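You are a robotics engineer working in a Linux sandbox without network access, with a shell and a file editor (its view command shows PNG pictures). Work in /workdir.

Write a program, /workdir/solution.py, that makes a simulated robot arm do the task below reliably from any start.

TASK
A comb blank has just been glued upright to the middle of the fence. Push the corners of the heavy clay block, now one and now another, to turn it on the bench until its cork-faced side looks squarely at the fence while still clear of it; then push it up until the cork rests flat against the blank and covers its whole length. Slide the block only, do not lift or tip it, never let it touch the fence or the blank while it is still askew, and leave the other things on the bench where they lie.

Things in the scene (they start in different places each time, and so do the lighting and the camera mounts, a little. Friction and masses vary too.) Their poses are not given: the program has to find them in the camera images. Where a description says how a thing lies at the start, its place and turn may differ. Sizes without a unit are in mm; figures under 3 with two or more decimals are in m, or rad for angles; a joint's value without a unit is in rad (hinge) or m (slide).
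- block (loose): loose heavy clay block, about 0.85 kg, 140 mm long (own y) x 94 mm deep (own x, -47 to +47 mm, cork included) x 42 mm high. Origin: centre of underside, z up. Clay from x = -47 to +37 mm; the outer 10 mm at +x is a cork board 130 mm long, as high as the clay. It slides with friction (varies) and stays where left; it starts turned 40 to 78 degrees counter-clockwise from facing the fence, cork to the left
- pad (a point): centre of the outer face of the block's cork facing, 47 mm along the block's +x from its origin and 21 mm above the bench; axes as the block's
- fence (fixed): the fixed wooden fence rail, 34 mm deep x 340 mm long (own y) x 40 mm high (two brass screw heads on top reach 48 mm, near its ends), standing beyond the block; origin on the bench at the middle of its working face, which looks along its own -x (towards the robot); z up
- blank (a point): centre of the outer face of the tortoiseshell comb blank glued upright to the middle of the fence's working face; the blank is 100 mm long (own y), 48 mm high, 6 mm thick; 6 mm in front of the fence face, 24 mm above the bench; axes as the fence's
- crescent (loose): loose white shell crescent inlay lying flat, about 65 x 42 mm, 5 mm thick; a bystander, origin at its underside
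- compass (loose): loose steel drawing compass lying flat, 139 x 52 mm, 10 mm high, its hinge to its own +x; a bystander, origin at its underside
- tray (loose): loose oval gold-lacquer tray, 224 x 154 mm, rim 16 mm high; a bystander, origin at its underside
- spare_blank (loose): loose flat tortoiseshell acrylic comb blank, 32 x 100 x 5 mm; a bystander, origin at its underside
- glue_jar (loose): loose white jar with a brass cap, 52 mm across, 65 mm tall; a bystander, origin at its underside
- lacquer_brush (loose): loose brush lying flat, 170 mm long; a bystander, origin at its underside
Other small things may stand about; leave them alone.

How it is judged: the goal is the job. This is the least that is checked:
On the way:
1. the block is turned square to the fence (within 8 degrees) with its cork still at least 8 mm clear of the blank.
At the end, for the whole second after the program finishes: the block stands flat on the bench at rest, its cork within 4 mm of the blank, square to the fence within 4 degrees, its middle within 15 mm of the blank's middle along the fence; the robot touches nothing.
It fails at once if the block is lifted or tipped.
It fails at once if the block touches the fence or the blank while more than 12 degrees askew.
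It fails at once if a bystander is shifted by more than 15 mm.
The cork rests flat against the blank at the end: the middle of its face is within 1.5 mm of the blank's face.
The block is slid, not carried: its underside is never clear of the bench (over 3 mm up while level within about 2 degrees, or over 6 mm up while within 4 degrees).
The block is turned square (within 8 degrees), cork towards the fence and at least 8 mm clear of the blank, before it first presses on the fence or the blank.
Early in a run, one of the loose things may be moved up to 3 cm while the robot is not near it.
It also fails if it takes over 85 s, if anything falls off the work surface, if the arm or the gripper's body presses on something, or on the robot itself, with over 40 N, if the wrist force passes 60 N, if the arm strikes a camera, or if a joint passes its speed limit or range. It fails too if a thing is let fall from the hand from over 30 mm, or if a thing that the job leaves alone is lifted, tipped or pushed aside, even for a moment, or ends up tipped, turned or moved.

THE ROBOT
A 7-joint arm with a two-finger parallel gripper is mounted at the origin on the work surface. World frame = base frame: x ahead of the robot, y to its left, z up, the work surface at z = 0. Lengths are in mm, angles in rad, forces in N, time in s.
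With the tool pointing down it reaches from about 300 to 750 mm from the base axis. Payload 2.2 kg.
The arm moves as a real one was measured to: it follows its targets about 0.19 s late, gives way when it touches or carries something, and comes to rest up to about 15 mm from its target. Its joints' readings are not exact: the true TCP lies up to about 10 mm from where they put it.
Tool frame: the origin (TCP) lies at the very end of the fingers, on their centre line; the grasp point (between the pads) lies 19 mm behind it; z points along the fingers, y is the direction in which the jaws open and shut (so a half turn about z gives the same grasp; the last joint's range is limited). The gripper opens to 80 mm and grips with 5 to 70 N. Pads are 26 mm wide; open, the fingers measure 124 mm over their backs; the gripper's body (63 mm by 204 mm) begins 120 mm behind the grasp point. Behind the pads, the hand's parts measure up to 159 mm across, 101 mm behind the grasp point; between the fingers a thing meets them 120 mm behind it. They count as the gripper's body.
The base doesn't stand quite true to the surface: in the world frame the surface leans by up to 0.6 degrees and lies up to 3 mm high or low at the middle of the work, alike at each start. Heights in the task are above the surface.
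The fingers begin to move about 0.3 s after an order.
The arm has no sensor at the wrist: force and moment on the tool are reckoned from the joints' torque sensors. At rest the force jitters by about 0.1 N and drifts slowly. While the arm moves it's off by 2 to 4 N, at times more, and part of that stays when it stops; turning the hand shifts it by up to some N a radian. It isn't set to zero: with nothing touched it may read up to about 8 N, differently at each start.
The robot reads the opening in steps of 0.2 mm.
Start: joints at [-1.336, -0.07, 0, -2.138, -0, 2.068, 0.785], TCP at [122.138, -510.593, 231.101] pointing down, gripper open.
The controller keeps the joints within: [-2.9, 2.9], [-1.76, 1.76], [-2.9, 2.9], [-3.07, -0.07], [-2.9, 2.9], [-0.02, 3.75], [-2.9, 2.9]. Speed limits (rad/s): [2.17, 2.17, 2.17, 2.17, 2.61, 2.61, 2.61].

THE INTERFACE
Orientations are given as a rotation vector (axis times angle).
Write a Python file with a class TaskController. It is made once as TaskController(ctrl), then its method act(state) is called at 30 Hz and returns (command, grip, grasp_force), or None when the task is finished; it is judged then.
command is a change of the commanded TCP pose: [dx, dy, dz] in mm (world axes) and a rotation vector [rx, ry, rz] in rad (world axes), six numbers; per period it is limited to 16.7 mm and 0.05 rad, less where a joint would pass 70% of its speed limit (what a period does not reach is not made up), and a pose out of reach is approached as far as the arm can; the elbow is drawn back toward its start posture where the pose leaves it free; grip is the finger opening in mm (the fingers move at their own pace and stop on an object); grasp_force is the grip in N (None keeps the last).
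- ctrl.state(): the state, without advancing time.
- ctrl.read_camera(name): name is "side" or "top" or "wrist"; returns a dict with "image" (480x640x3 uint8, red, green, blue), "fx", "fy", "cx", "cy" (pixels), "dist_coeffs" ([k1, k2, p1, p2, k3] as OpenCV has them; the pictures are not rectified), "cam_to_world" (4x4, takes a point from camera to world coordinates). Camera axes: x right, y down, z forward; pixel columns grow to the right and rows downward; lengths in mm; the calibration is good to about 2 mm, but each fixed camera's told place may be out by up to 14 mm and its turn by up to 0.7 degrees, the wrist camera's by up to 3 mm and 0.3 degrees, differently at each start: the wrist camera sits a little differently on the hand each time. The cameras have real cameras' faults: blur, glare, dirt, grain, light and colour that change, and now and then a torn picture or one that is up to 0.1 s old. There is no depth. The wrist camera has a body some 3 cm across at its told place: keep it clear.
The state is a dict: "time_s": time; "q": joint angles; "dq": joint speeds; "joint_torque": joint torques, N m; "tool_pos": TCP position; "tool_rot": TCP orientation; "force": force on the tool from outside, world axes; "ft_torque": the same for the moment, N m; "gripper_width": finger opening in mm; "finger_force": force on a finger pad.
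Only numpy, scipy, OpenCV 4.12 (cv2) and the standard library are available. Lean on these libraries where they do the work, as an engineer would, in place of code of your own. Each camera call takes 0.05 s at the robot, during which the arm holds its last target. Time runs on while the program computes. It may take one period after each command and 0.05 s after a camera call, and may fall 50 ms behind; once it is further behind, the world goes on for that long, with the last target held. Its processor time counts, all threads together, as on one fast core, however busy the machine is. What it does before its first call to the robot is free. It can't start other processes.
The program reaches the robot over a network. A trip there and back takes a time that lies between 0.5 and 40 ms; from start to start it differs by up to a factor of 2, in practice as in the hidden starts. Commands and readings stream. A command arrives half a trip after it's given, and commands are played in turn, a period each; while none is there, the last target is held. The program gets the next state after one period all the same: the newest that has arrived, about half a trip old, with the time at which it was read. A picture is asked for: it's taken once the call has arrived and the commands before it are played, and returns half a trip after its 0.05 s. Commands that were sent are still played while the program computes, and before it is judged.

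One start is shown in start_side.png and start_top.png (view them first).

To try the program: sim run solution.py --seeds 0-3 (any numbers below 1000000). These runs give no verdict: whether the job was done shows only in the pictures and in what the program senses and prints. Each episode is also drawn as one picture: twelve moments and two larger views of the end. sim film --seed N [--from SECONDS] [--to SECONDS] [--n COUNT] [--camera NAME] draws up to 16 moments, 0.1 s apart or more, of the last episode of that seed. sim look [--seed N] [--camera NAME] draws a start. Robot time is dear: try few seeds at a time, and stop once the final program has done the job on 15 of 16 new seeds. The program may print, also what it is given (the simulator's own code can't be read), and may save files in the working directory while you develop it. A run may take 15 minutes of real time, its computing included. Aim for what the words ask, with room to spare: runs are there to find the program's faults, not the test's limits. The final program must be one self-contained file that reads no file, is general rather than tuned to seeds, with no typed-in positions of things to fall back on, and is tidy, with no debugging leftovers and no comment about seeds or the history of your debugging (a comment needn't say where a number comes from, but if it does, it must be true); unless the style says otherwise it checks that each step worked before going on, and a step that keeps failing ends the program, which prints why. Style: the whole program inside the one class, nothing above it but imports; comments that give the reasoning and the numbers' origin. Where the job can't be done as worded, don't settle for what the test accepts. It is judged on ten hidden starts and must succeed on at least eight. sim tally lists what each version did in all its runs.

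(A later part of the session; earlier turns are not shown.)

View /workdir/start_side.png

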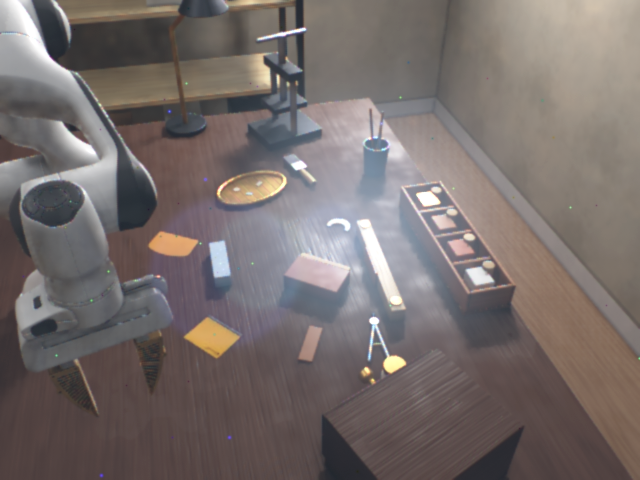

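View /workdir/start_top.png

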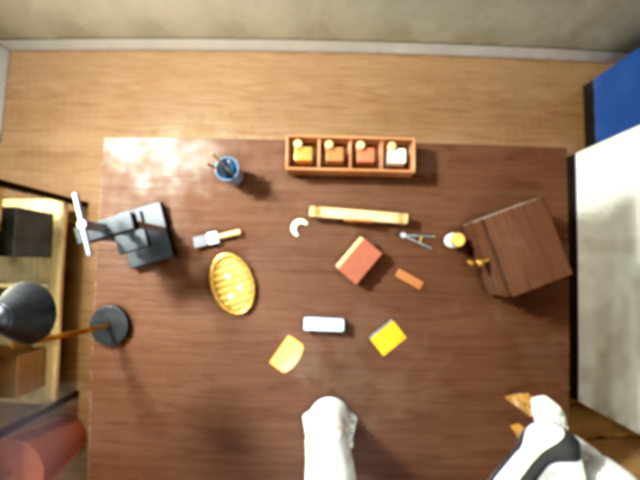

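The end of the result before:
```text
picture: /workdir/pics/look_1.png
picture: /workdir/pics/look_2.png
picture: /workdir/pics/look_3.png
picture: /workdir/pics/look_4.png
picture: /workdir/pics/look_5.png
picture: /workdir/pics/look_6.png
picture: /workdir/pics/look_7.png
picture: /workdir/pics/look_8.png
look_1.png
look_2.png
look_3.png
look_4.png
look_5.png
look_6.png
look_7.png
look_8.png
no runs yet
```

```bash
cd /workdir; python3 -c "
import cv2,numpy as np
ims=[cv2.imread(f'pics/look_{i}.png') for i in range(1,9)]
print([i.shape for i in ims])
c=[cv2.resize(i[110:400,170:530],None,fx=1.8,fy=1.8,interpolation=cv2.INTER_CUBIC) for i in ims[:6]]
cv2.imwrite('m.png',np.vstack([np.hstack(c[:3]),np.hstack(c[3:])]))"
```

View /workdir/m.png

View /workdir/pics/look_7.png

```text
[(480, 640, 3), (480, 640, 3), (480, 640, 3), (480, 640, 3), (480, 640, 3), (480, 640, 3), (480, 640, 3), (480, 640, 3)]
```

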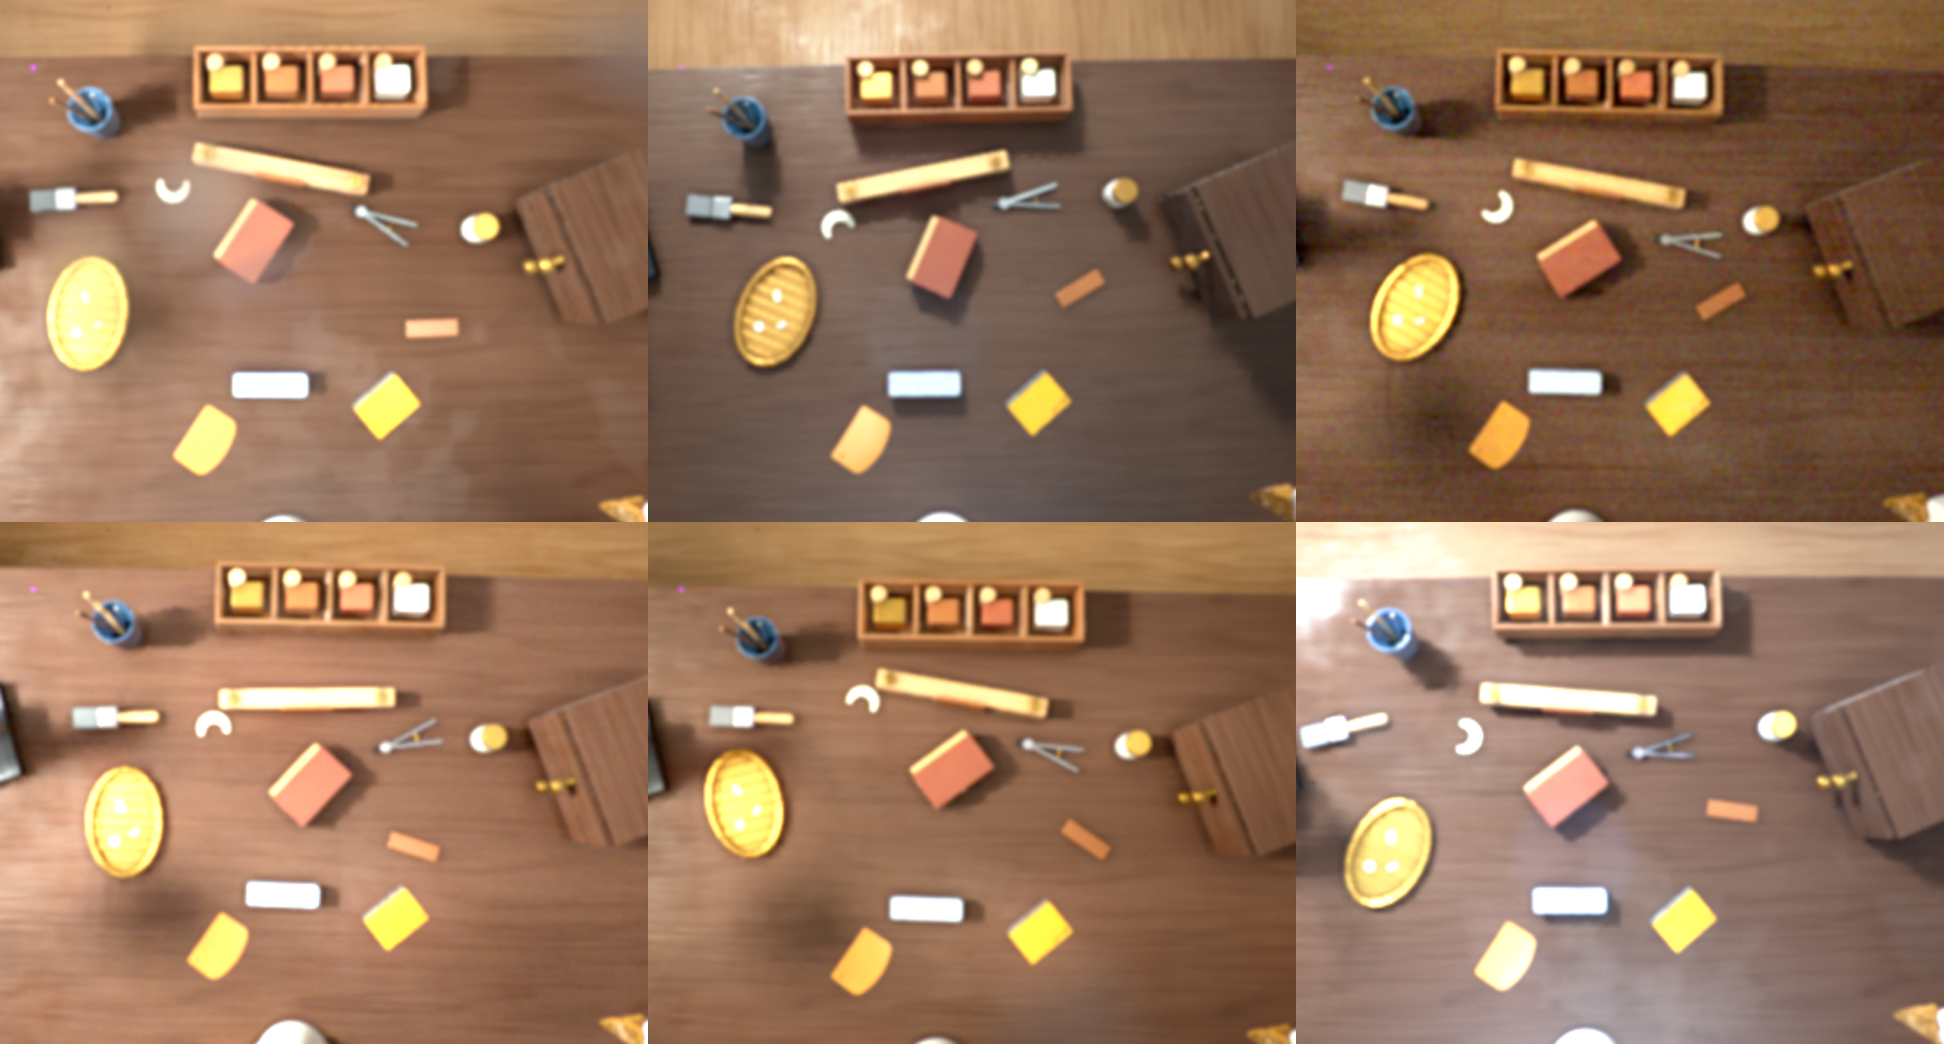

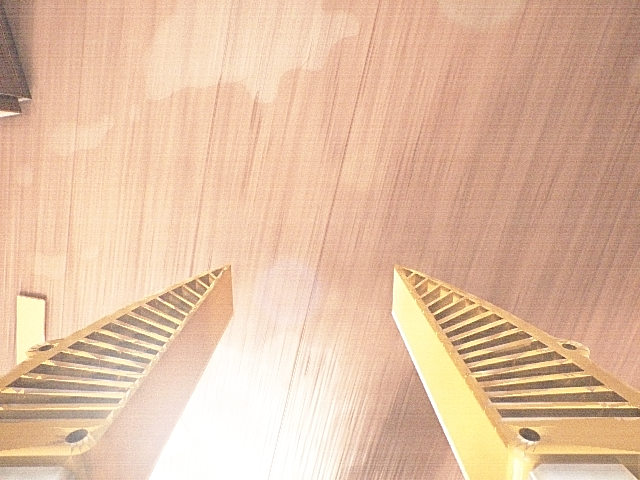

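```bash
cd /workdir; mkdir -p d; cat > probe.py <<'E'
import numpy as np, pickle, time, os
from scipy.spatial.transform import Rotation as R
class TaskController:
    def __init__(s,ctrl):
        s.c=ctrl; s.log=[]; s.pics=[]; s.g=s.run(); s.grip=80
    def act(s,st):
        s.st=st; s.log.append(dict(st))
        try: return next(s.g)
        except StopIteration:
            n=len(os.listdir('/workdir/d'))
            pickle.dump((s.log,s.pics),open(f'/workdir/d/p{n}.pk','wb')); return None
    def snap(s,names):
        for n in names:
            d=s.c.read_camera(n); s.pics.append((n,d,dict(s.c.state())))
    def go(s,p,r,T,w=0.7):
        p=np.array(p,float); p0=s.p.copy(); r0=s.r; dr=(r*r0.inv()).as_rotvec(); N=int(T*30); a0=0
        for i in range(1,N+1):
            u=i/N; a=u*u*(3-2*u)
            yield np.r_[(p-p0)*(a-a0),dr*(a-a0)],s.grip,None
            a0=a
        s.p=p;s.r=r
        for i in range(int(w*30)): yield np.zeros(6),s.grip,None
        print(round(s.st['time_s'],2),p,np.round(s.st['tool_pos']-p,1),np.round((R.from_rotvec(s.st['tool_rot'])*r.inv()).as_rotvec(),3),np.round(s.st['q'],2),np.round(s.st['force'],1),s.st['gripper_width'])
    def run(s):
        s.p=np.array(s.st['tool_pos']); s.r=R.from_rotvec(s.st['tool_rot'])
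        print(s.st); print(s.r.as_matrix().round(3))
        s.snap(['top','side','wrist'])
        for n,d,_ in s.pics: print(n,{k:(np.round(v,3)) for k,v in d.items() if k!='image'})
        s.grip=0
        D=lambda a:R.from_euler('z',a,degrees=True)*R.from_euler('x',180,degrees=True)
        yield from s.go([330,-330,260],D(-45),1.5,0)
        yield from s.go([440,0,220],D(0),2)
        s.snap(['top','side','wrist'])
        yield from s.go([460,0,130],D(0),1)
        s.snap(['top','side','wrist'])
        yield from s.go([440,0,80],D(0),1)
        s.snap(['top','side','wrist'])
        s.grip=80
        yield from s.go([440,0,80],D(45),1)
        s.snap(['top','side','wrist'])
E
sim run probe.py --seeds 0
```

```text
seed 0: ran (11.52 s)
  peaks (forces smoothed over 0.04 s; joint_speed as a share of its limit): {'wrist_N': 1.06, 'joint_speed': 0.43}
  printed:
    {'time_s': 0.0, 'q': array([-1.33600287e+00, -7.02323941e-02,  1.18882252e-04, -2.13783650e+00,
           -2.25744981e-07,  2.06789889e+00,  7.85005495e-01]), 'dq': array([-0.00335996, -0.00127388, -0.00294825,  0.00020556,  0.00134475,
            0.00490055,  0.00081695]), 'joint_torque': array([ -1.56415667, -29.79744408,  -1.63883021,  25.06960117,
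             0.23980903,   3.240893  ,   0.09378025]), 'tool_pos': array([ 122.22295596, -510.69033693,  231.24007212]), 'tool_rot': array([ 2.46630396e+00, -1.94570290e+00,  3.55211945e-04]), 'force': array([ 2.19205134,  2.2877276 , -3.70912116]), 'ft_torque': array([ 0.39330169, -0.18863222,  0.11433563]), 'finger_force': 0.0, 'gripper_width': 80.51}
    [[ 0.233 -0.973  0.   ]
     [-0.973 -0.233 -0.   ]
     [ 0.     0.    -1.   ]]
    top {'fx': np.float64(334.0), 'fy': np.float64(334.0), 'cx': np.float64(323.214), 'cy': np.float64(246.929), 'dist_coeffs': array([-0.03,  0.  ,  0.  ,  0.  ,  0.  ]), 'cam_to_world': array([[-1.300000e-02, -9.980000e-01,  6.300000e-02,  5.228310e+02],
           [-1.000000e+00,  1.300000e-02, -6.000000e-03,  2.501600e+01],
           [ 6.000000e-03, -6.400000e-02, -9.980000e-01,  1.185949e+03],
           [ 0.000000e+00,  0.000000e+00,  0.000000e+00,  1.000000e+00]])}
    side {'fx': np.float64(611.733), 'fy': np.float64(611.453), 'cx': np.float64(316.207), 'cy': np.float64(243.407), 'dist_coeffs': array([0., 0., 0., 0., 0.]), 'cam_to_world': array([[ 9.680000e-01, -1.570000e-01,  1.970000e-01,  2.822030e+02],
           [-2.520000e-01, -6.150000e-01,  7.480000e-01, -1.135862e+03],
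           [ 3.000000e-03, -7.730000e-01, -6.340000e-01,  1.023406e+03],
           [ 0.000000e+00,  0.000000e+00,  0.000000e+00,  1.000000e+00]])}
    wrist {'fx': np.float64(392.52), 'fy': np.float64(392.01), 'cx': np.float64(320.34), 'cy': np.float64(238.27), 'dist_coeffs': array([-0.052,  0.059,  0.001,  0.001, -0.02 ]), 'cam_to_world': array([[-9.73000e-01, -2.26000e-01, -5.20000e-02,  1.33148e+02],
           [-2.32000e-01,  9.47000e-01,  2.21000e-01, -5.76733e+02],
           [-0.00000e+00,  2.27000e-01, -9.74000e-01,  4.15816e+02],
           [ 0.00000e+00,  0.00000e+00,  0.00000e+00,  1.00000e+00]])}
    1.68 [ 330. -330.  260.] [ -6.1 -15.4  -4.7] [-0.017  0.015 -0.039] [-1.03 -0.25  0.21 -2.26  0.03  2.02  0.77] [-1.8  3.1 -4.2] 0.388
    4.38 [440.   0. 220.] [-7.5  1.  -2.1] [ 0.005  0.01  -0.01 ] [-0.31 -0.34  0.3  -2.44  0.12  2.1   0.7 ] [-5.4 -1.  -6. ] 0.388
    6.28 [460.   0. 130.] [-3.5  2.7 -0.7] [0.019 0.014 0.007] [-0.18 -0.12  0.18 -2.48  0.06  2.34  0.73] [-4.2  0.5 -5. ] 0.388
    8.16 [440.   0.  80.] [-1.7  2.2  1. ] [0.018 0.014 0.006] [-0.11 -0.07  0.11 -2.57  0.04  2.49  0.74] [-2.7  0.9 -4.5] 0.388
    10.04 [440.   0.  80.] [-1.1  3.1  1.3] [ 0.013  0.013 -0.022] [-0.04 -0.07  0.04 -2.57  0.03  2.49  0.  ] [-5.4 -6.8 -3.6] 79.928
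seed 0 drawn, picture: /workdir/pics/film_1_0.png
1 run
```

```bash
cd /workdir; python3 -c "
import cv2,numpy as np,pickle
from scipy.spatial.transform import Rotation as R
np.set_printoptions(precision=3,suppress=True)
log,pics=pickle.load(open('d/p0.pk','rb'))
w=[p[1]['image'][...,::-1] for p in pics if p[0]=='wrist'][1:]
cv2.imwrite('m.png',np.vstack([np.hstack(w[:2]),np.hstack(w[2:])]))
w=[p[1]['image'][...,::-1] for p in pics if p[0]=='top'][1:3]+[p[1]['image'][...,::-1] for p in pics if p[0]=='side'][3:]
cv2.imwrite('m2.png',np.vstack([np.hstack(w[:2]),np.hstack(w[2:])]))
for n,d,st in pics:
  if n=='wrist':
    T=np.eye(4);T[:3,:3]=R.from_rotvec(st['tool_rot']).as_matrix();T[:3,3]=st['tool_pos'];print(np.linalg.inv(T)@d['cam_to_world'])
"
```

View /workdir/m.png

View /workdir/m2.png

```text
[[  -0.001   -0.974   -0.227   66.826]
 [   1.      -0.001   -0.       4.746]
 [   0.      -0.227    0.974 -184.56 ]
 [   0.       0.       0.       1.   ]]
[[  -0.001   -0.974   -0.227   66.809]
 [   1.      -0.001    0.001    4.838]
 [  -0.001   -0.227    0.974 -184.575]
 [   0.       0.       0.       1.   ]]
[[  -0.001   -0.974   -0.227   66.825]
 [   1.      -0.001   -0.       4.76 ]
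 [   0.      -0.227    0.974 -184.536]
 [   0.       0.       0.       1.   ]]
[[  -0.001   -0.974   -0.227   66.824]
 [   1.      -0.001   -0.       4.764]
 [   0.      -0.227    0.974 -184.549]
 [   0.       0.       0.       1.   ]]
[[  -0.001   -0.974   -0.227   66.828]
 [   1.      -0.001   -0.       4.747]
 [   0.      -0.227    0.974 -184.556]
 [   0.       0.       0.       1.   ]]
```

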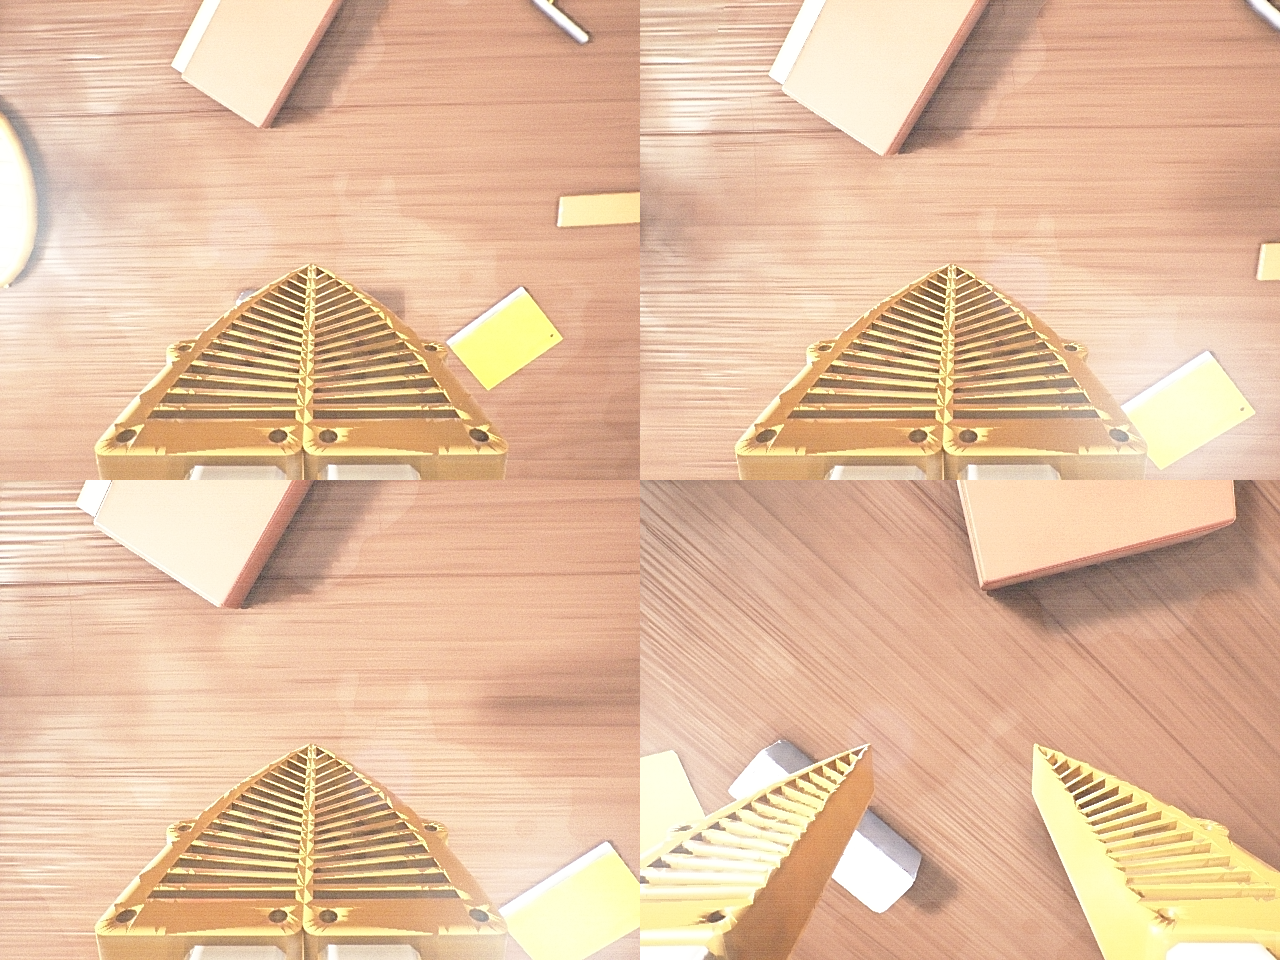

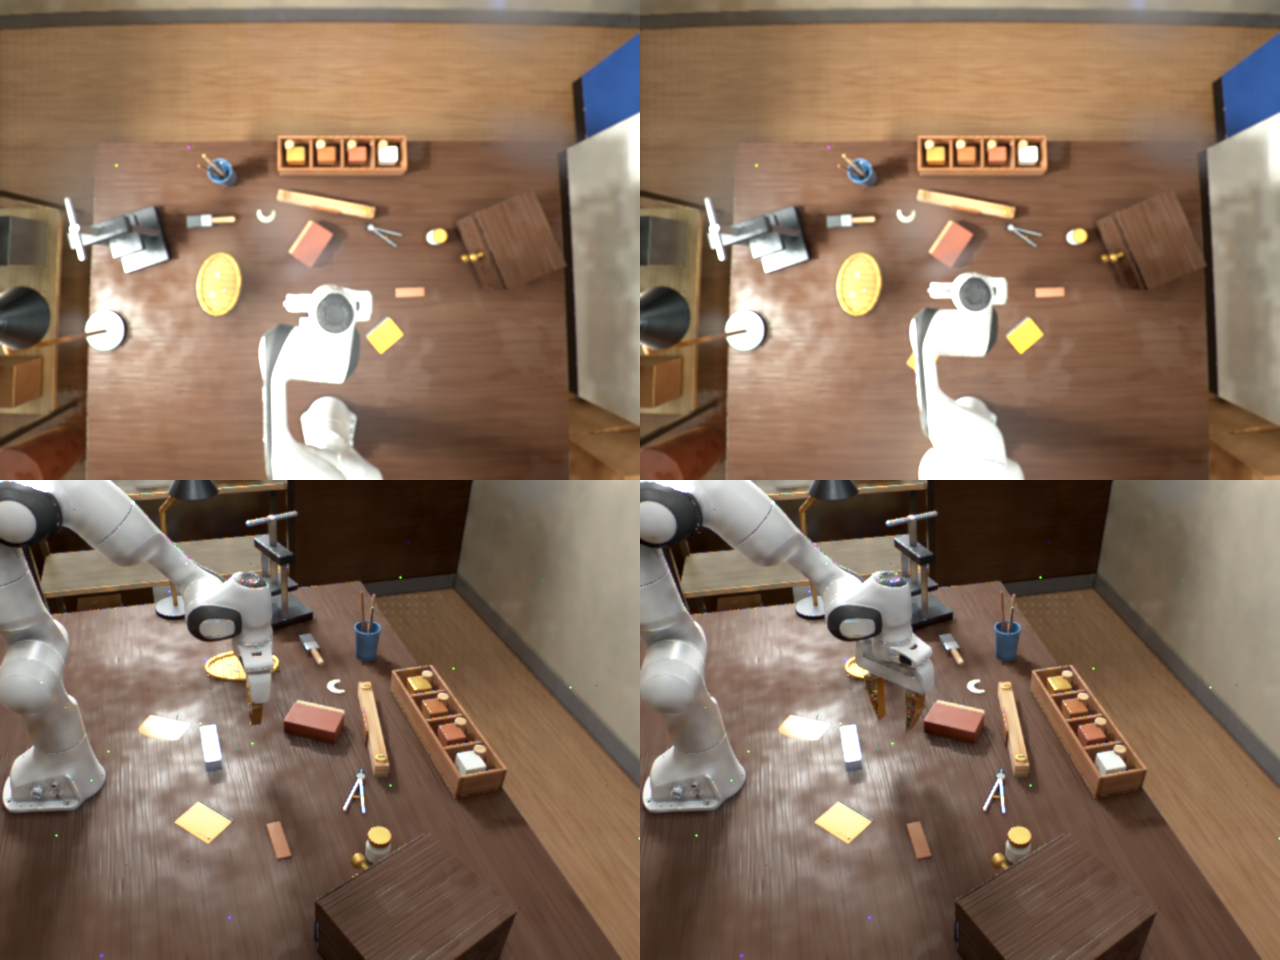

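```bash
cd /workdir; mkdir -p tops; for i in 1 2 3 4 5 6; do cp pics/look_$i.png tops/t$((i-1)).png; done; time (for s in $(seq 6 39); do f=$(sim look --seed $s --camera top | awk '{print $2}'); mv $f tops/t$s.png; done); for s in $(seq 1 8); do f=$(sim look --seed $s --camera wrist | awk '{print $2}'); mv $f tops/w$s.png; done
python3 -c "
import cv2,numpy as np
c=[cv2.imread(f'tops/t{i}.png')[150:350,220:460] for i in range(40)]
cv2.imwrite('m.png',np.vstack([np.hstack(c[i:i+8]) for i in range(0,40,8)]))
c=[cv2.resize(cv2.imread(f'tops/w{i}.png'),None,fx=.6,fy=.6,interpolation=cv2.INTER_AREA) for i in range(1,9)]
cv2.imwrite('m2.png',np.vstack([np.hstack(c[i:i+4]) for i in range(0,8,4)]))"
```

View /workdir/m.png

View /workdir/m2.png

```text

real	3m18.337s
user	0m1.987s
sys	0m0.625s
```

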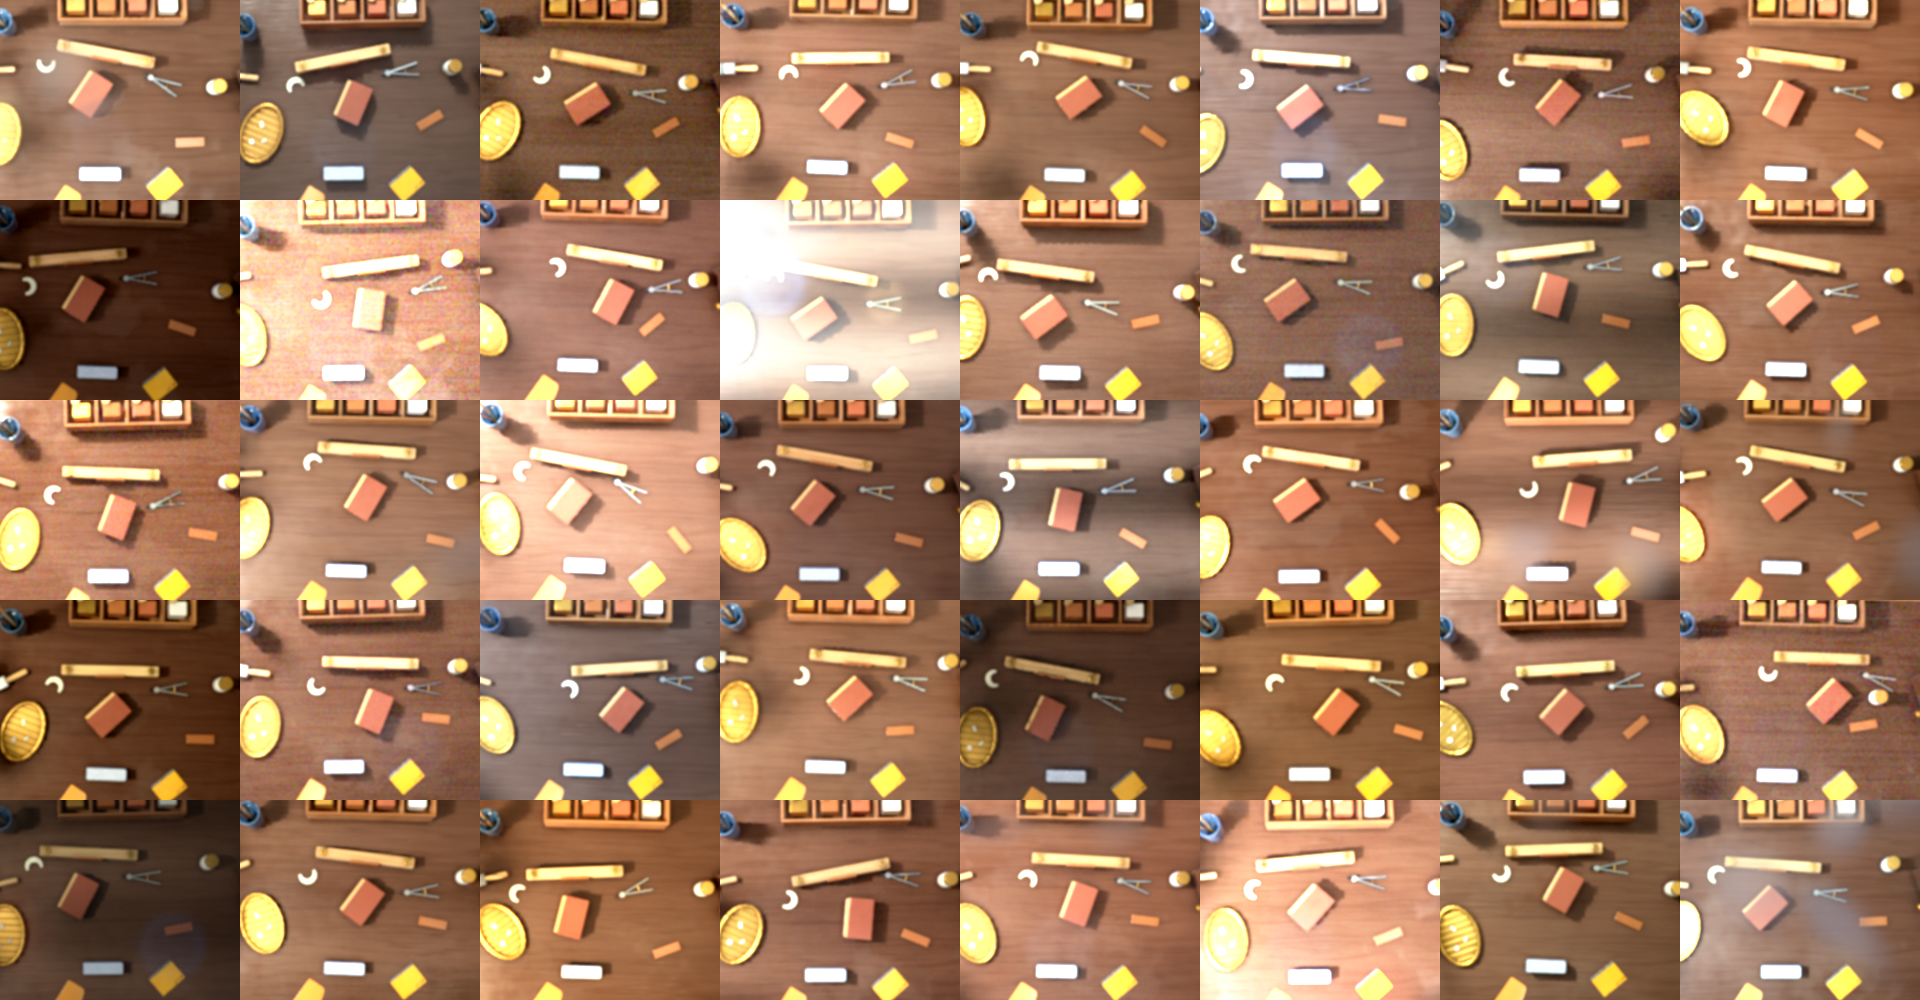

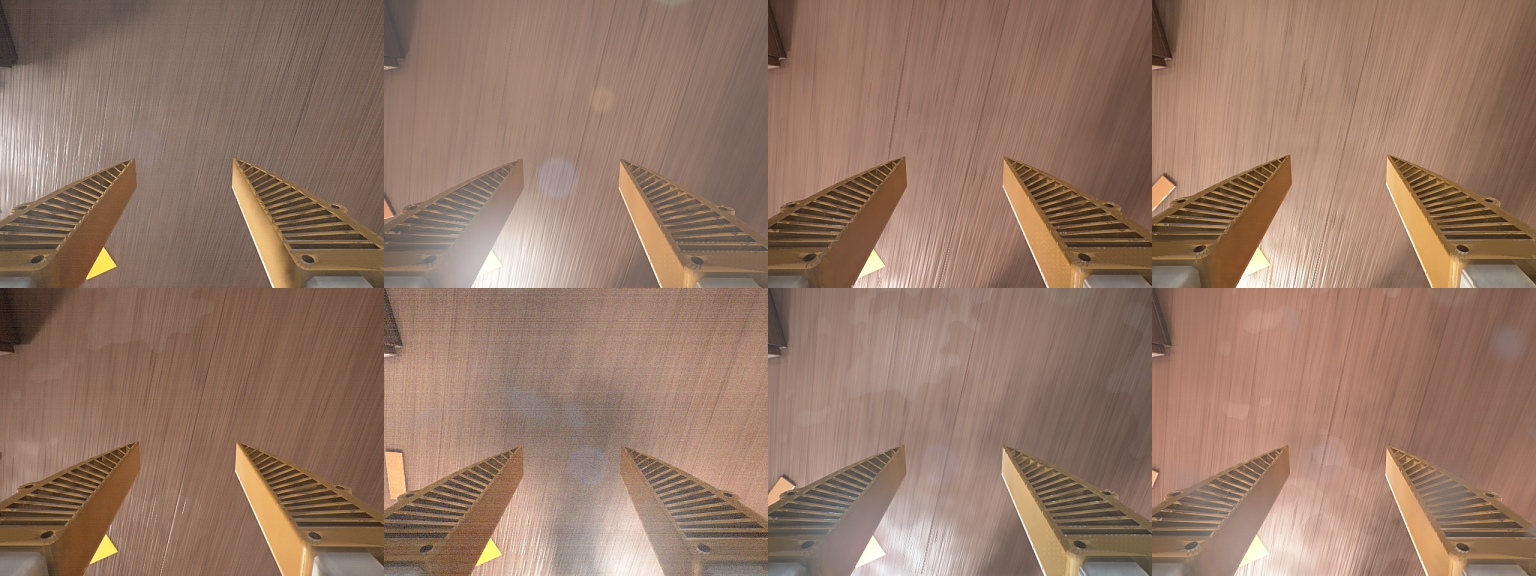

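```bash
cd /workdir; cat > vis.py <<'E'
import cv2, numpy as np
from scipy.optimize import least_squares
class V:
    # edges: (axis of the normal, place on that axis, from, to along the other axis, outward sign)
    BLOCK = ((0,-47,-66,66,-1),(0,47,-61,61,1),(1,-70,-43,33,-1),(1,70,-43,33,1),(0,37,-61,61,-1))
    FENCE = ((0,0,-165,-55,-1),(0,0,55,165,-1),(0,34,-165,0,1),(0,34,0,165,1),(1,-170,4,30,-1),(1,170,4,30,1))
    @staticmethod
    def turn(a):
        c,s=np.cos(a),np.sin(a); return np.array([[c,-s],[s,c]])
    @staticmethod
    def project(pic,xy,z):
        T=np.asarray(pic['cam_to_world']); shape=xy.shape[:-1]
        p=(np.c_[xy.reshape(-1,2),np.full(xy.size//2,z)]-T[:3,3])@T[:3,:3]
        x,y=p[:,0]/p[:,2],p[:,1]/p[:,2]; k1,k2,p1,p2,k3=pic['dist_coeffs']; r=np.minimum(x*x+y*y,1.6)
        g=1+r*(k1+r*(k2+r*k3))
        u=pic['fx']*(x*g+2*p1*x*y+p2*(r+2*x*x))+pic['cx']; v=pic['fy']*(y*g+p1*(r+2*y*y)+2*p2*x*y)+pic['cy']
        return np.stack([u,v],-1).reshape(*shape,2).astype(np.float32)
    def plan_view(s,pic,centre,half,res,z):
        n=int(half/res); a=np.arange(-n,n+1)*res
        xy=np.stack(np.meshgrid(a,a),-1)+centre
        im=cv2.GaussianBlur(pic['image'],(0,0),0.8)
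        return cv2.remap(im,s.project(pic,xy,z),None,cv2.INTER_LINEAR,borderMode=cv2.BORDER_REPLICATE).astype(np.float32)
    def search(s,pic,edges,z,centre,reach,yaws,res,bright):
        size=max(np.hypot(e[1],max(abs(e[2]),abs(e[3]))) for e in edges)
        view=s.plan_view(pic,centre,(reach+size)*1.2+4*res,res,z); n=view.shape[0]//2; m=int(reach/res)
        best=(-1,None)
        for yaw in yaws:
            im=cv2.warpAffine(view,cv2.getRotationMatrix2D((n,n),np.degrees(yaw),1),view.shape[:2],borderMode=cv2.BORDER_REPLICATE)
            grad=[cv2.Sobel(im,-1,1,0,scale=1/8),cv2.Sobel(im,-1,0,1,scale=1/8)]
            score=0
            for ax,at,lo,hi,out in edges:
                k=int((hi-lo)/res/2); i,j=n+round(at/res),n+round((lo+hi)/2/res)
                if ax==0: g=cv2.blur(grad[0][j-m-k:j+m+k+1,i-m:i+m+1],(1,2*k+1))[k:-k]
                else: g=cv2.blur(grad[1][i-m:i+m+1,j-m-k:j+m+k+1],(2*k+1,1))[:,k:-k]
                if bright: e=np.maximum(-out*(g@np.ones(3,np.float32)),0)
                else: e=np.sqrt((g*g)@np.ones(3,np.float32))
                score=score+np.log(e+1)
            _,top,_,(u,v)=cv2.minMaxLoc(score/len(edges))
            if top>best[0]: best=(top,np.r_[centre+s.turn(yaw)@[(u-m)*res,(v-m)*res],yaw])
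        return best
    def draw(s,im,pic,edges,pose,z,sc=1,col=(0,255,0)):
        for ax,at,lo,hi,out in edges:
            p=np.array([[at,lo],[at,hi]],float); p=p if ax==0 else p[:,::-1]
            uv=(s.project(pic,p@s.turn(pose[2]).T+pose[:2],z)+.5)*sc-.5
            cv2.line(im,tuple((uv[0]*16).astype(int)),tuple((uv[1]*16).astype(int)),col,1,cv2.LINE_AA,4)
E
cat > t1.py <<'E'
from vis import *
import pickle,time
v=V(); log,pics=pickle.load(open('d/p0.pk','rb')); pic=dict(pics[0][1]); out=[]
for i in range(40):
    im=cv2.imread(f'tops/t{i}.png'); pic['image']=im[...,::-1].copy(); t=time.time()
    sf,f=v.search(pic,v.FENCE,40,np.array([600.,0]),260,np.radians(np.arange(-30,31,2)),4,True)
    sb,b=v.search(pic,v.BLOCK,42,f[:2]-v.turn(f[2])@[170,0],110,f[2]+np.radians(np.arange(28,92,3)),2.5,False)
    rel=v.turn(-f[2])@(b[:2]-f[:2])
    print(i,round(time.time()-t,2),round(sf,2),round(sb,2),f[:2].round(),np.degrees(f[2]).round(),rel.round(),np.degrees(b[2]-f[2]).round())
    v.draw(im,pic,v.FENCE,f,40);v.draw(im,pic,v.BLOCK,b,42); out.append(im[150:350,220:460])
cv2.imwrite('m.png',np.vstack([np.hstack(out[i:i+8]) for i in range(0,40,8)]))
E
python3 t1.py
```

View /workdir/m.png

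```text
0 0.19 4.2 3.25 [734.  13.] -12.0 [-131.   21.] 67.0
1 0.2 4.66 3.35 [719.  17.] 10.0 [-145.   -8.] 55.0
2 0.13 4.49 3.36 [704. -30.] -12.0 [-134.    9.] 43.0
3 0.15 4.49 3.37 [716. -44.] 0.0 [-151.   -1.] 46.0
4 0.14 4.45 3.38 [728. -52.] -12.0 [-134.  -10.] 46.0
5 0.12 4.45 3.38 [716.  28.] -6.0 [-151.  -13.] 43.0
6 0.12 4.52 3.37 [701. -47.] -4.0 [-123.    8.] 52.0
7 0.09 4.28 3.44 [714. -24.] -8.0 [-143.   22.] 70.0
8 0.15 4.23 3.12 [721. 105.] 4.0 [-131.   -9.] 55.0
9 0.11 3.96 2.94 [688. -81.] 8.0 [-130.   36.] 76.0
10 0.09 4.52 3.42 [718. -90.] -10.0 [-137.  -20.] 70.0
11 0.19 2.89 2.75 [664.  -3.] -10.0 [-148.   31.] 43.0
12 0.15 4.49 3.26 [676.  82.] -8.0 [-146.  -15.] 43.0
13 0.15 4.46 3.19 [736.  34.] -6.0 [-152.   25.] 40.0
14 0.16 4.53 3.29 [740.   7.] 6.0 [-134.    1.] 67.0
15 0.15 4.58 3.33 [713.  -8.] -12.0 [-135.  -24.] 52.0
16 0.15 4.53 3.39 [664.  -8.] -4.0 [-134.  -29.] 73.0
17 0.15 4.42 3.4 [744. -62.] -4.0 [-150.   -5.] 61.0
18 0.16 4.08 2.83 [702.  40.] -12.0 [-117.    8.] 61.0
19 0.15 4.36 3.3 [717.  16.] -10.0 [-144.   13.] 58.0
20 0.13 4.57 3.37 [696.  36.] 0.0 [-140.  -25.] 76.0
21 0.12 4.48 3.49 [716.  -8.] -10.0 [-137.   27.] 46.0
22 0.15 4.3 3.4 [ 713. -120.] 4.0 [-140.   32.] 70.0
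23 0.16 4.54 3.38 [713. -28.] -10.0 [-132.   20.] 49.0
24 0.17 4.61 3.36 [672.  -7.] -2.0 [-136.    4.] 43.0
25 0.16 4.65 3.34 [697. -75.] -2.0 [-150.  -18.] 70.0
26 0.17 4.68 3.39 [ 680. -109.] 2.0 [-128.    1.] 46.0
27 0.13 4.44 3.34 [ 714. -100.] -6.0 [-126.   17.] 46.0
28 0.09 4.24 2.9 [674.  62.] -12.0 [-150.  -13.] 76.0
29 0.09 4.45 3.46 [699. -79.] -4.0 [-153.  -24.] 55.0
30 0.09 4.48 3.27 [678. -61.] 2.0 [-131.   22.] 46.0
31 0.09 4.51 3.46 [ 716. -116.] -2.0 [-136.  -26.] 46.0
32 0.11 3.91 2.88 [733.  71.] -4.0 [-132.   25.] 67.0
33 0.14 4.29 3.37 [717. -57.] -8.0 [-138.   -9.] 61.0
34 0.09 4.55 3.36 [666.  46.] 2.0 [-139.   17.] 73.0
35 0.09 4.41 3.42 [665. -45.] 10.0 [-152.  -30.] 76.0
36 0.09 4.42 3.27 [709. -44.] -4.0 [-136.    0.] 73.0
37 0.08 3.85 3.16 [833. -24.] 2.0 [-271.   25.] 46.0
38 0.14 4.57 3.31 [748. -20.] 0.0 [-127.  -30.] 61.0
39 0.16 4.37 3.06 [696.  53.] -4.0 [-138.   18.] 49.0
```

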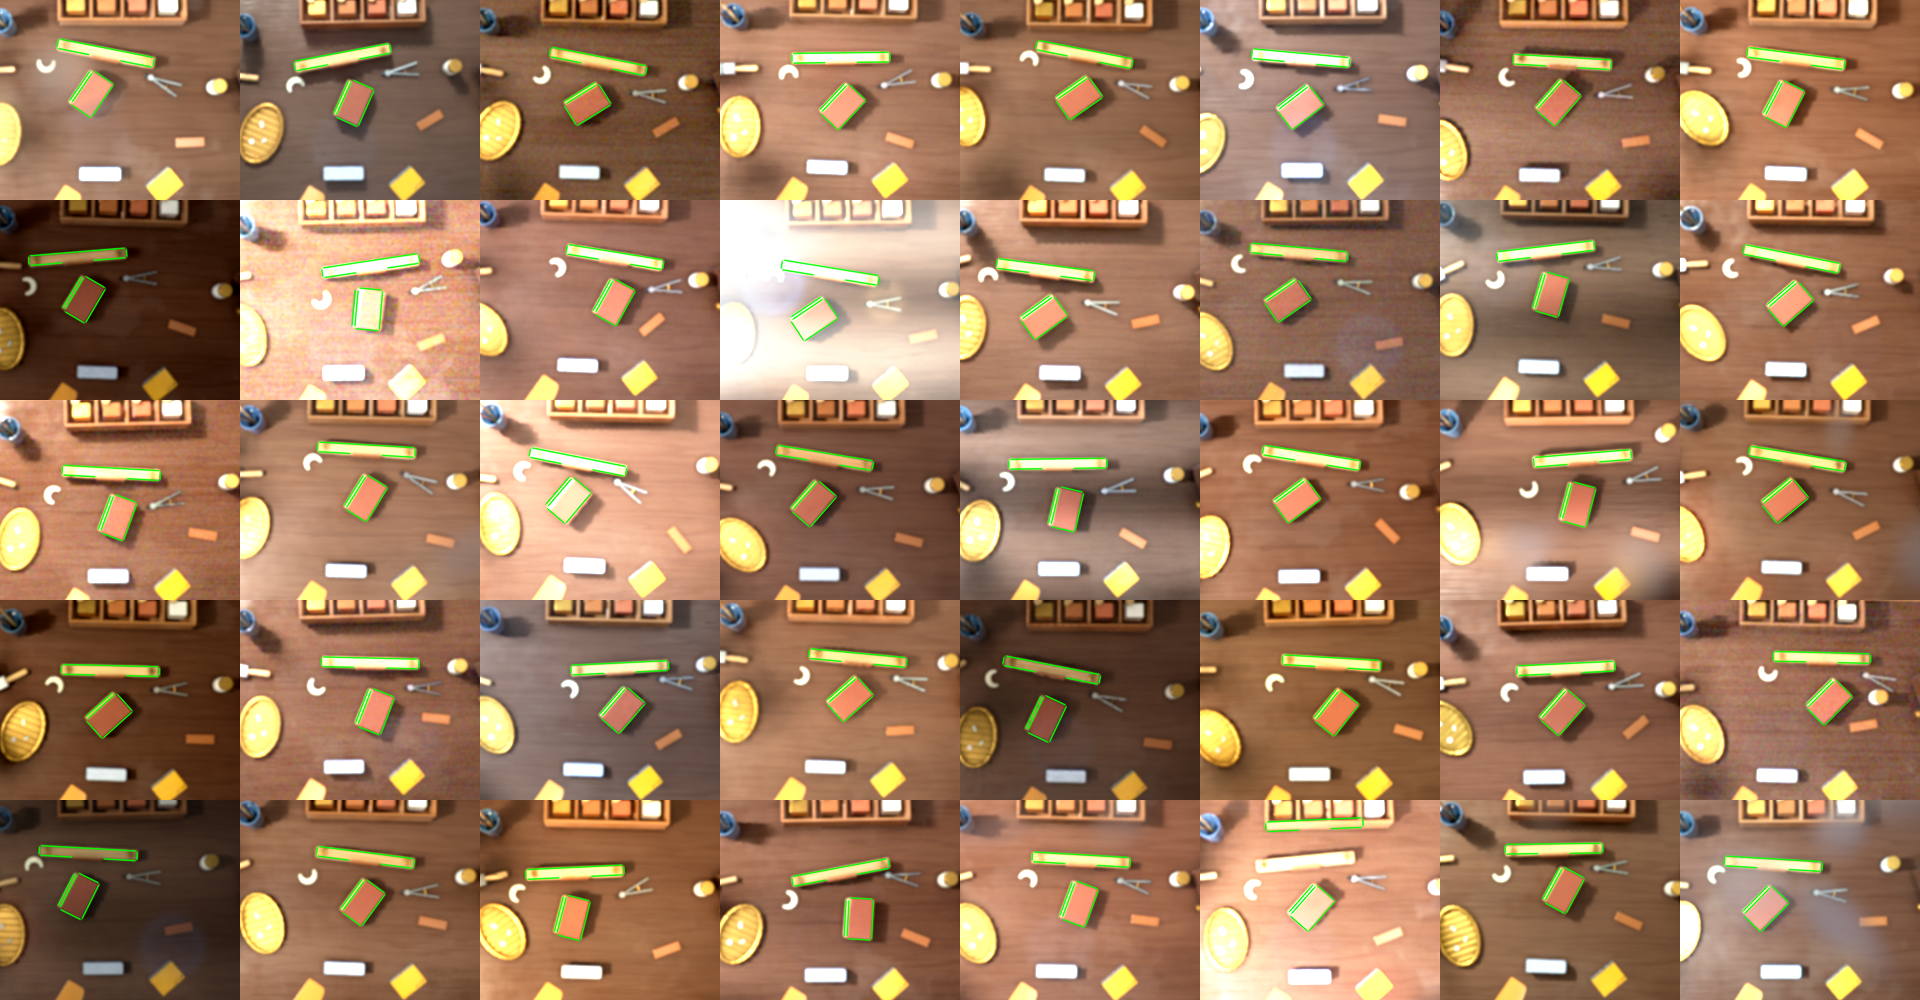

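```bash
cd /workdir; cat > t2.py <<'E'
from vis import *
import pickle,time
v=V(); log,pics=pickle.load(open('d/p0.pk','rb')); pic=dict(pics[0][1]); out=[];res=[]
for i in range(40):
    im=cv2.imread(f'tops/t{i}.png'); pic['image']=im[...,::-1].copy(); t=time.time()
    sb,b=v.search(pic,v.BLOCK,42,np.array([525.,0]),225,np.radians(np.arange(16,104,3)),2.5,False)
    F=[(a,at+140*(a==0),lo+140*a,hi+140*a,o) for a,at,lo,hi,o in v.FENCE]
    sf,f=v.search(pic,F,40,b[:2],55,b[2]-np.radians(np.arange(30,89,1.5)),3,True)
    f[:2]+=v.turn(f[2])@[140,0]
    rel=v.turn(-f[2])@(b[:2]-f[:2]); res.append((f,b))
    view=v.plan_view(pic,b[:2],360,3,10)
    view=cv2.GaussianBlur(view,(0,0),1.0)
    bg=cv2.medianBlur(view.astype(np.uint8),61).astype(np.float32)
    d=(view-bg).max(2); dd=(view-bg).mean(2); sig=1.48*np.median(abs(dd)); th=max(18,3.5*sig)
    m=d>th
    print(i,round(time.time()-t,2),round(sf,2),round(sb,2),f[:2].round(),np.degrees(f[2]).round(),rel.round(),np.degrees(b[2]-f[2]).round(),round(th))
    o=view.astype(np.uint8)[...,::-1].copy(); cs,_=cv2.findContours(m.astype(np.uint8),cv2.RETR_LIST,cv2.CHAIN_APPROX_NONE); cv2.drawContours(o,cs,-1,(0,255,0),1)
    out.append(o.transpose(1,0,2)[::-1,::-1])
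pickle.dump(res,open('tops/res.pk','wb'))
cv2.imwrite('m.png',np.vstack([np.hstack(out[i:i+8]) for i in range(0,40,8)]))
E
python3 t2.py
```

View /workdir/m.png

```text
0 0.31 4.07 3.23 [731.  12.] -12.0 [-131.   21.] 68.0 35
1 0.35 4.42 3.35 [717.  15.] 12.0 [-143.   -3.] 56.0 22
2 0.28 4.22 3.38 [703. -31.] -11.0 [-134.   12.] 42.0 29
3 0.33 4.27 3.37 [717. -43.] 1.0 [-152.   -0.] 45.0 30
4 0.29 4.24 3.36 [726. -53.] -11.0 [-131.   -6.] 45.0 26
5 0.21 4.32 3.38 [716.  28.] -5.0 [-152.   -9.] 42.0 29
6 0.23 4.33 3.34 [700. -49.] -4.0 [-122.   12.] 53.0 28
7 0.33 4.12 3.44 [713. -26.] -8.0 [-143.   24.] 69.0 36
8 0.27 4.03 3.12 [719. 103.] 4.0 [-128.   -6.] 54.0 22
9 0.27 3.85 2.95 [686. -80.] 7.0 [-128.   33.] 78.0 35
10 0.37 4.3 3.43 [717. -87.] -11.0 [-134.  -24.] 72.0 21
11 0.28 2.74 2.77 [663.   2.] -11.0 [-146.   21.] 45.0 20
12 0.3 4.35 3.26 [672.  82.] -8.0 [-143.  -15.] 45.0 30
13 0.35 4.22 3.2 [732.  35.] -5.0 [-149.   27.] 39.0 26
14 0.27 4.34 3.3 [740.   7.] 7.0 [-134.    3.] 66.0 32
15 0.32 4.35 3.34 [712.  -8.] -13.0 [-134.  -24.] 53.0 28
16 0.3 4.31 3.38 [663.  -8.] -2.0 [-134.  -24.] 72.0 31
17 0.32 4.3 3.41 [741. -62.] -5.0 [-146.   -9.] 63.0 23
18 0.32 3.89 2.83 [701.  39.] -13.0 [-116.    6.] 62.0 34
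19 0.32 4.08 3.31 [714.  18.] -11.0 [-140.    9.] 60.0 23
20 0.2 4.31 3.37 [694.  37.] -0.0 [-140.  -27.] 76.0 38
21 0.21 4.37 3.49 [713.  -5.] -9.0 [-134.   24.] 44.0 28
22 0.21 4.23 3.4 [ 713. -121.] 4.0 [-140.   33.] 69.0 33
23 0.21 4.3 3.39 [711. -28.] -11.0 [-131.   18.] 48.0 24
24 0.23 4.39 3.35 [670.  -5.] -2.0 [-134.    3.] 42.0 20
25 0.27 4.42 3.34 [697. -75.] -2.0 [-149.  -18.] 69.0 24
26 0.35 4.42 3.39 [ 677. -108.] 2.0 [-125.   -0.] 46.0 18
27 0.21 4.18 3.35 [ 711. -100.] -5.0 [-122.   18.] 48.0 24
28 0.28 3.94 2.89 [673.  60.] -12.0 [-149.  -12.] 76.0 18
29 0.27 4.35 3.47 [698. -76.] -5.0 [-152.  -30.] 54.0 18
30 0.36 4.39 3.27 [678. -60.] 2.0 [-131.   21.] 46.0 25
31 0.28 4.2 3.46 [ 713. -114.] -3.0 [-131.  -30.] 46.0 26
32 0.34 3.8 2.88 [734.  68.] -3.0 [-134.   27.] 64.0 18
33 0.3 4.19 3.36 [715. -56.] -8.0 [-134.   -9.] 60.0 21
34 0.23 4.31 3.39 [663.  49.] 1.0 [-134.   12.] 75.0 25
35 0.39 4.33 3.42 [666. -47.] 10.0 [-152.  -30.] 75.0 23
36 0.3 4.26 3.26 [705. -42.] -3.0 [-131.    0.] 74.0 26
37 0.32 3.66 3.16 [701.   8.] 6.0 [-140.   -3.] 40.0 28
38 0.32 4.4 3.31 [745. -21.] 1.0 [-125.  -27.] 60.0 26
39 0.35 4.12 3.07 [694.  55.] -5.0 [-134.   15.] 48.0 27
```

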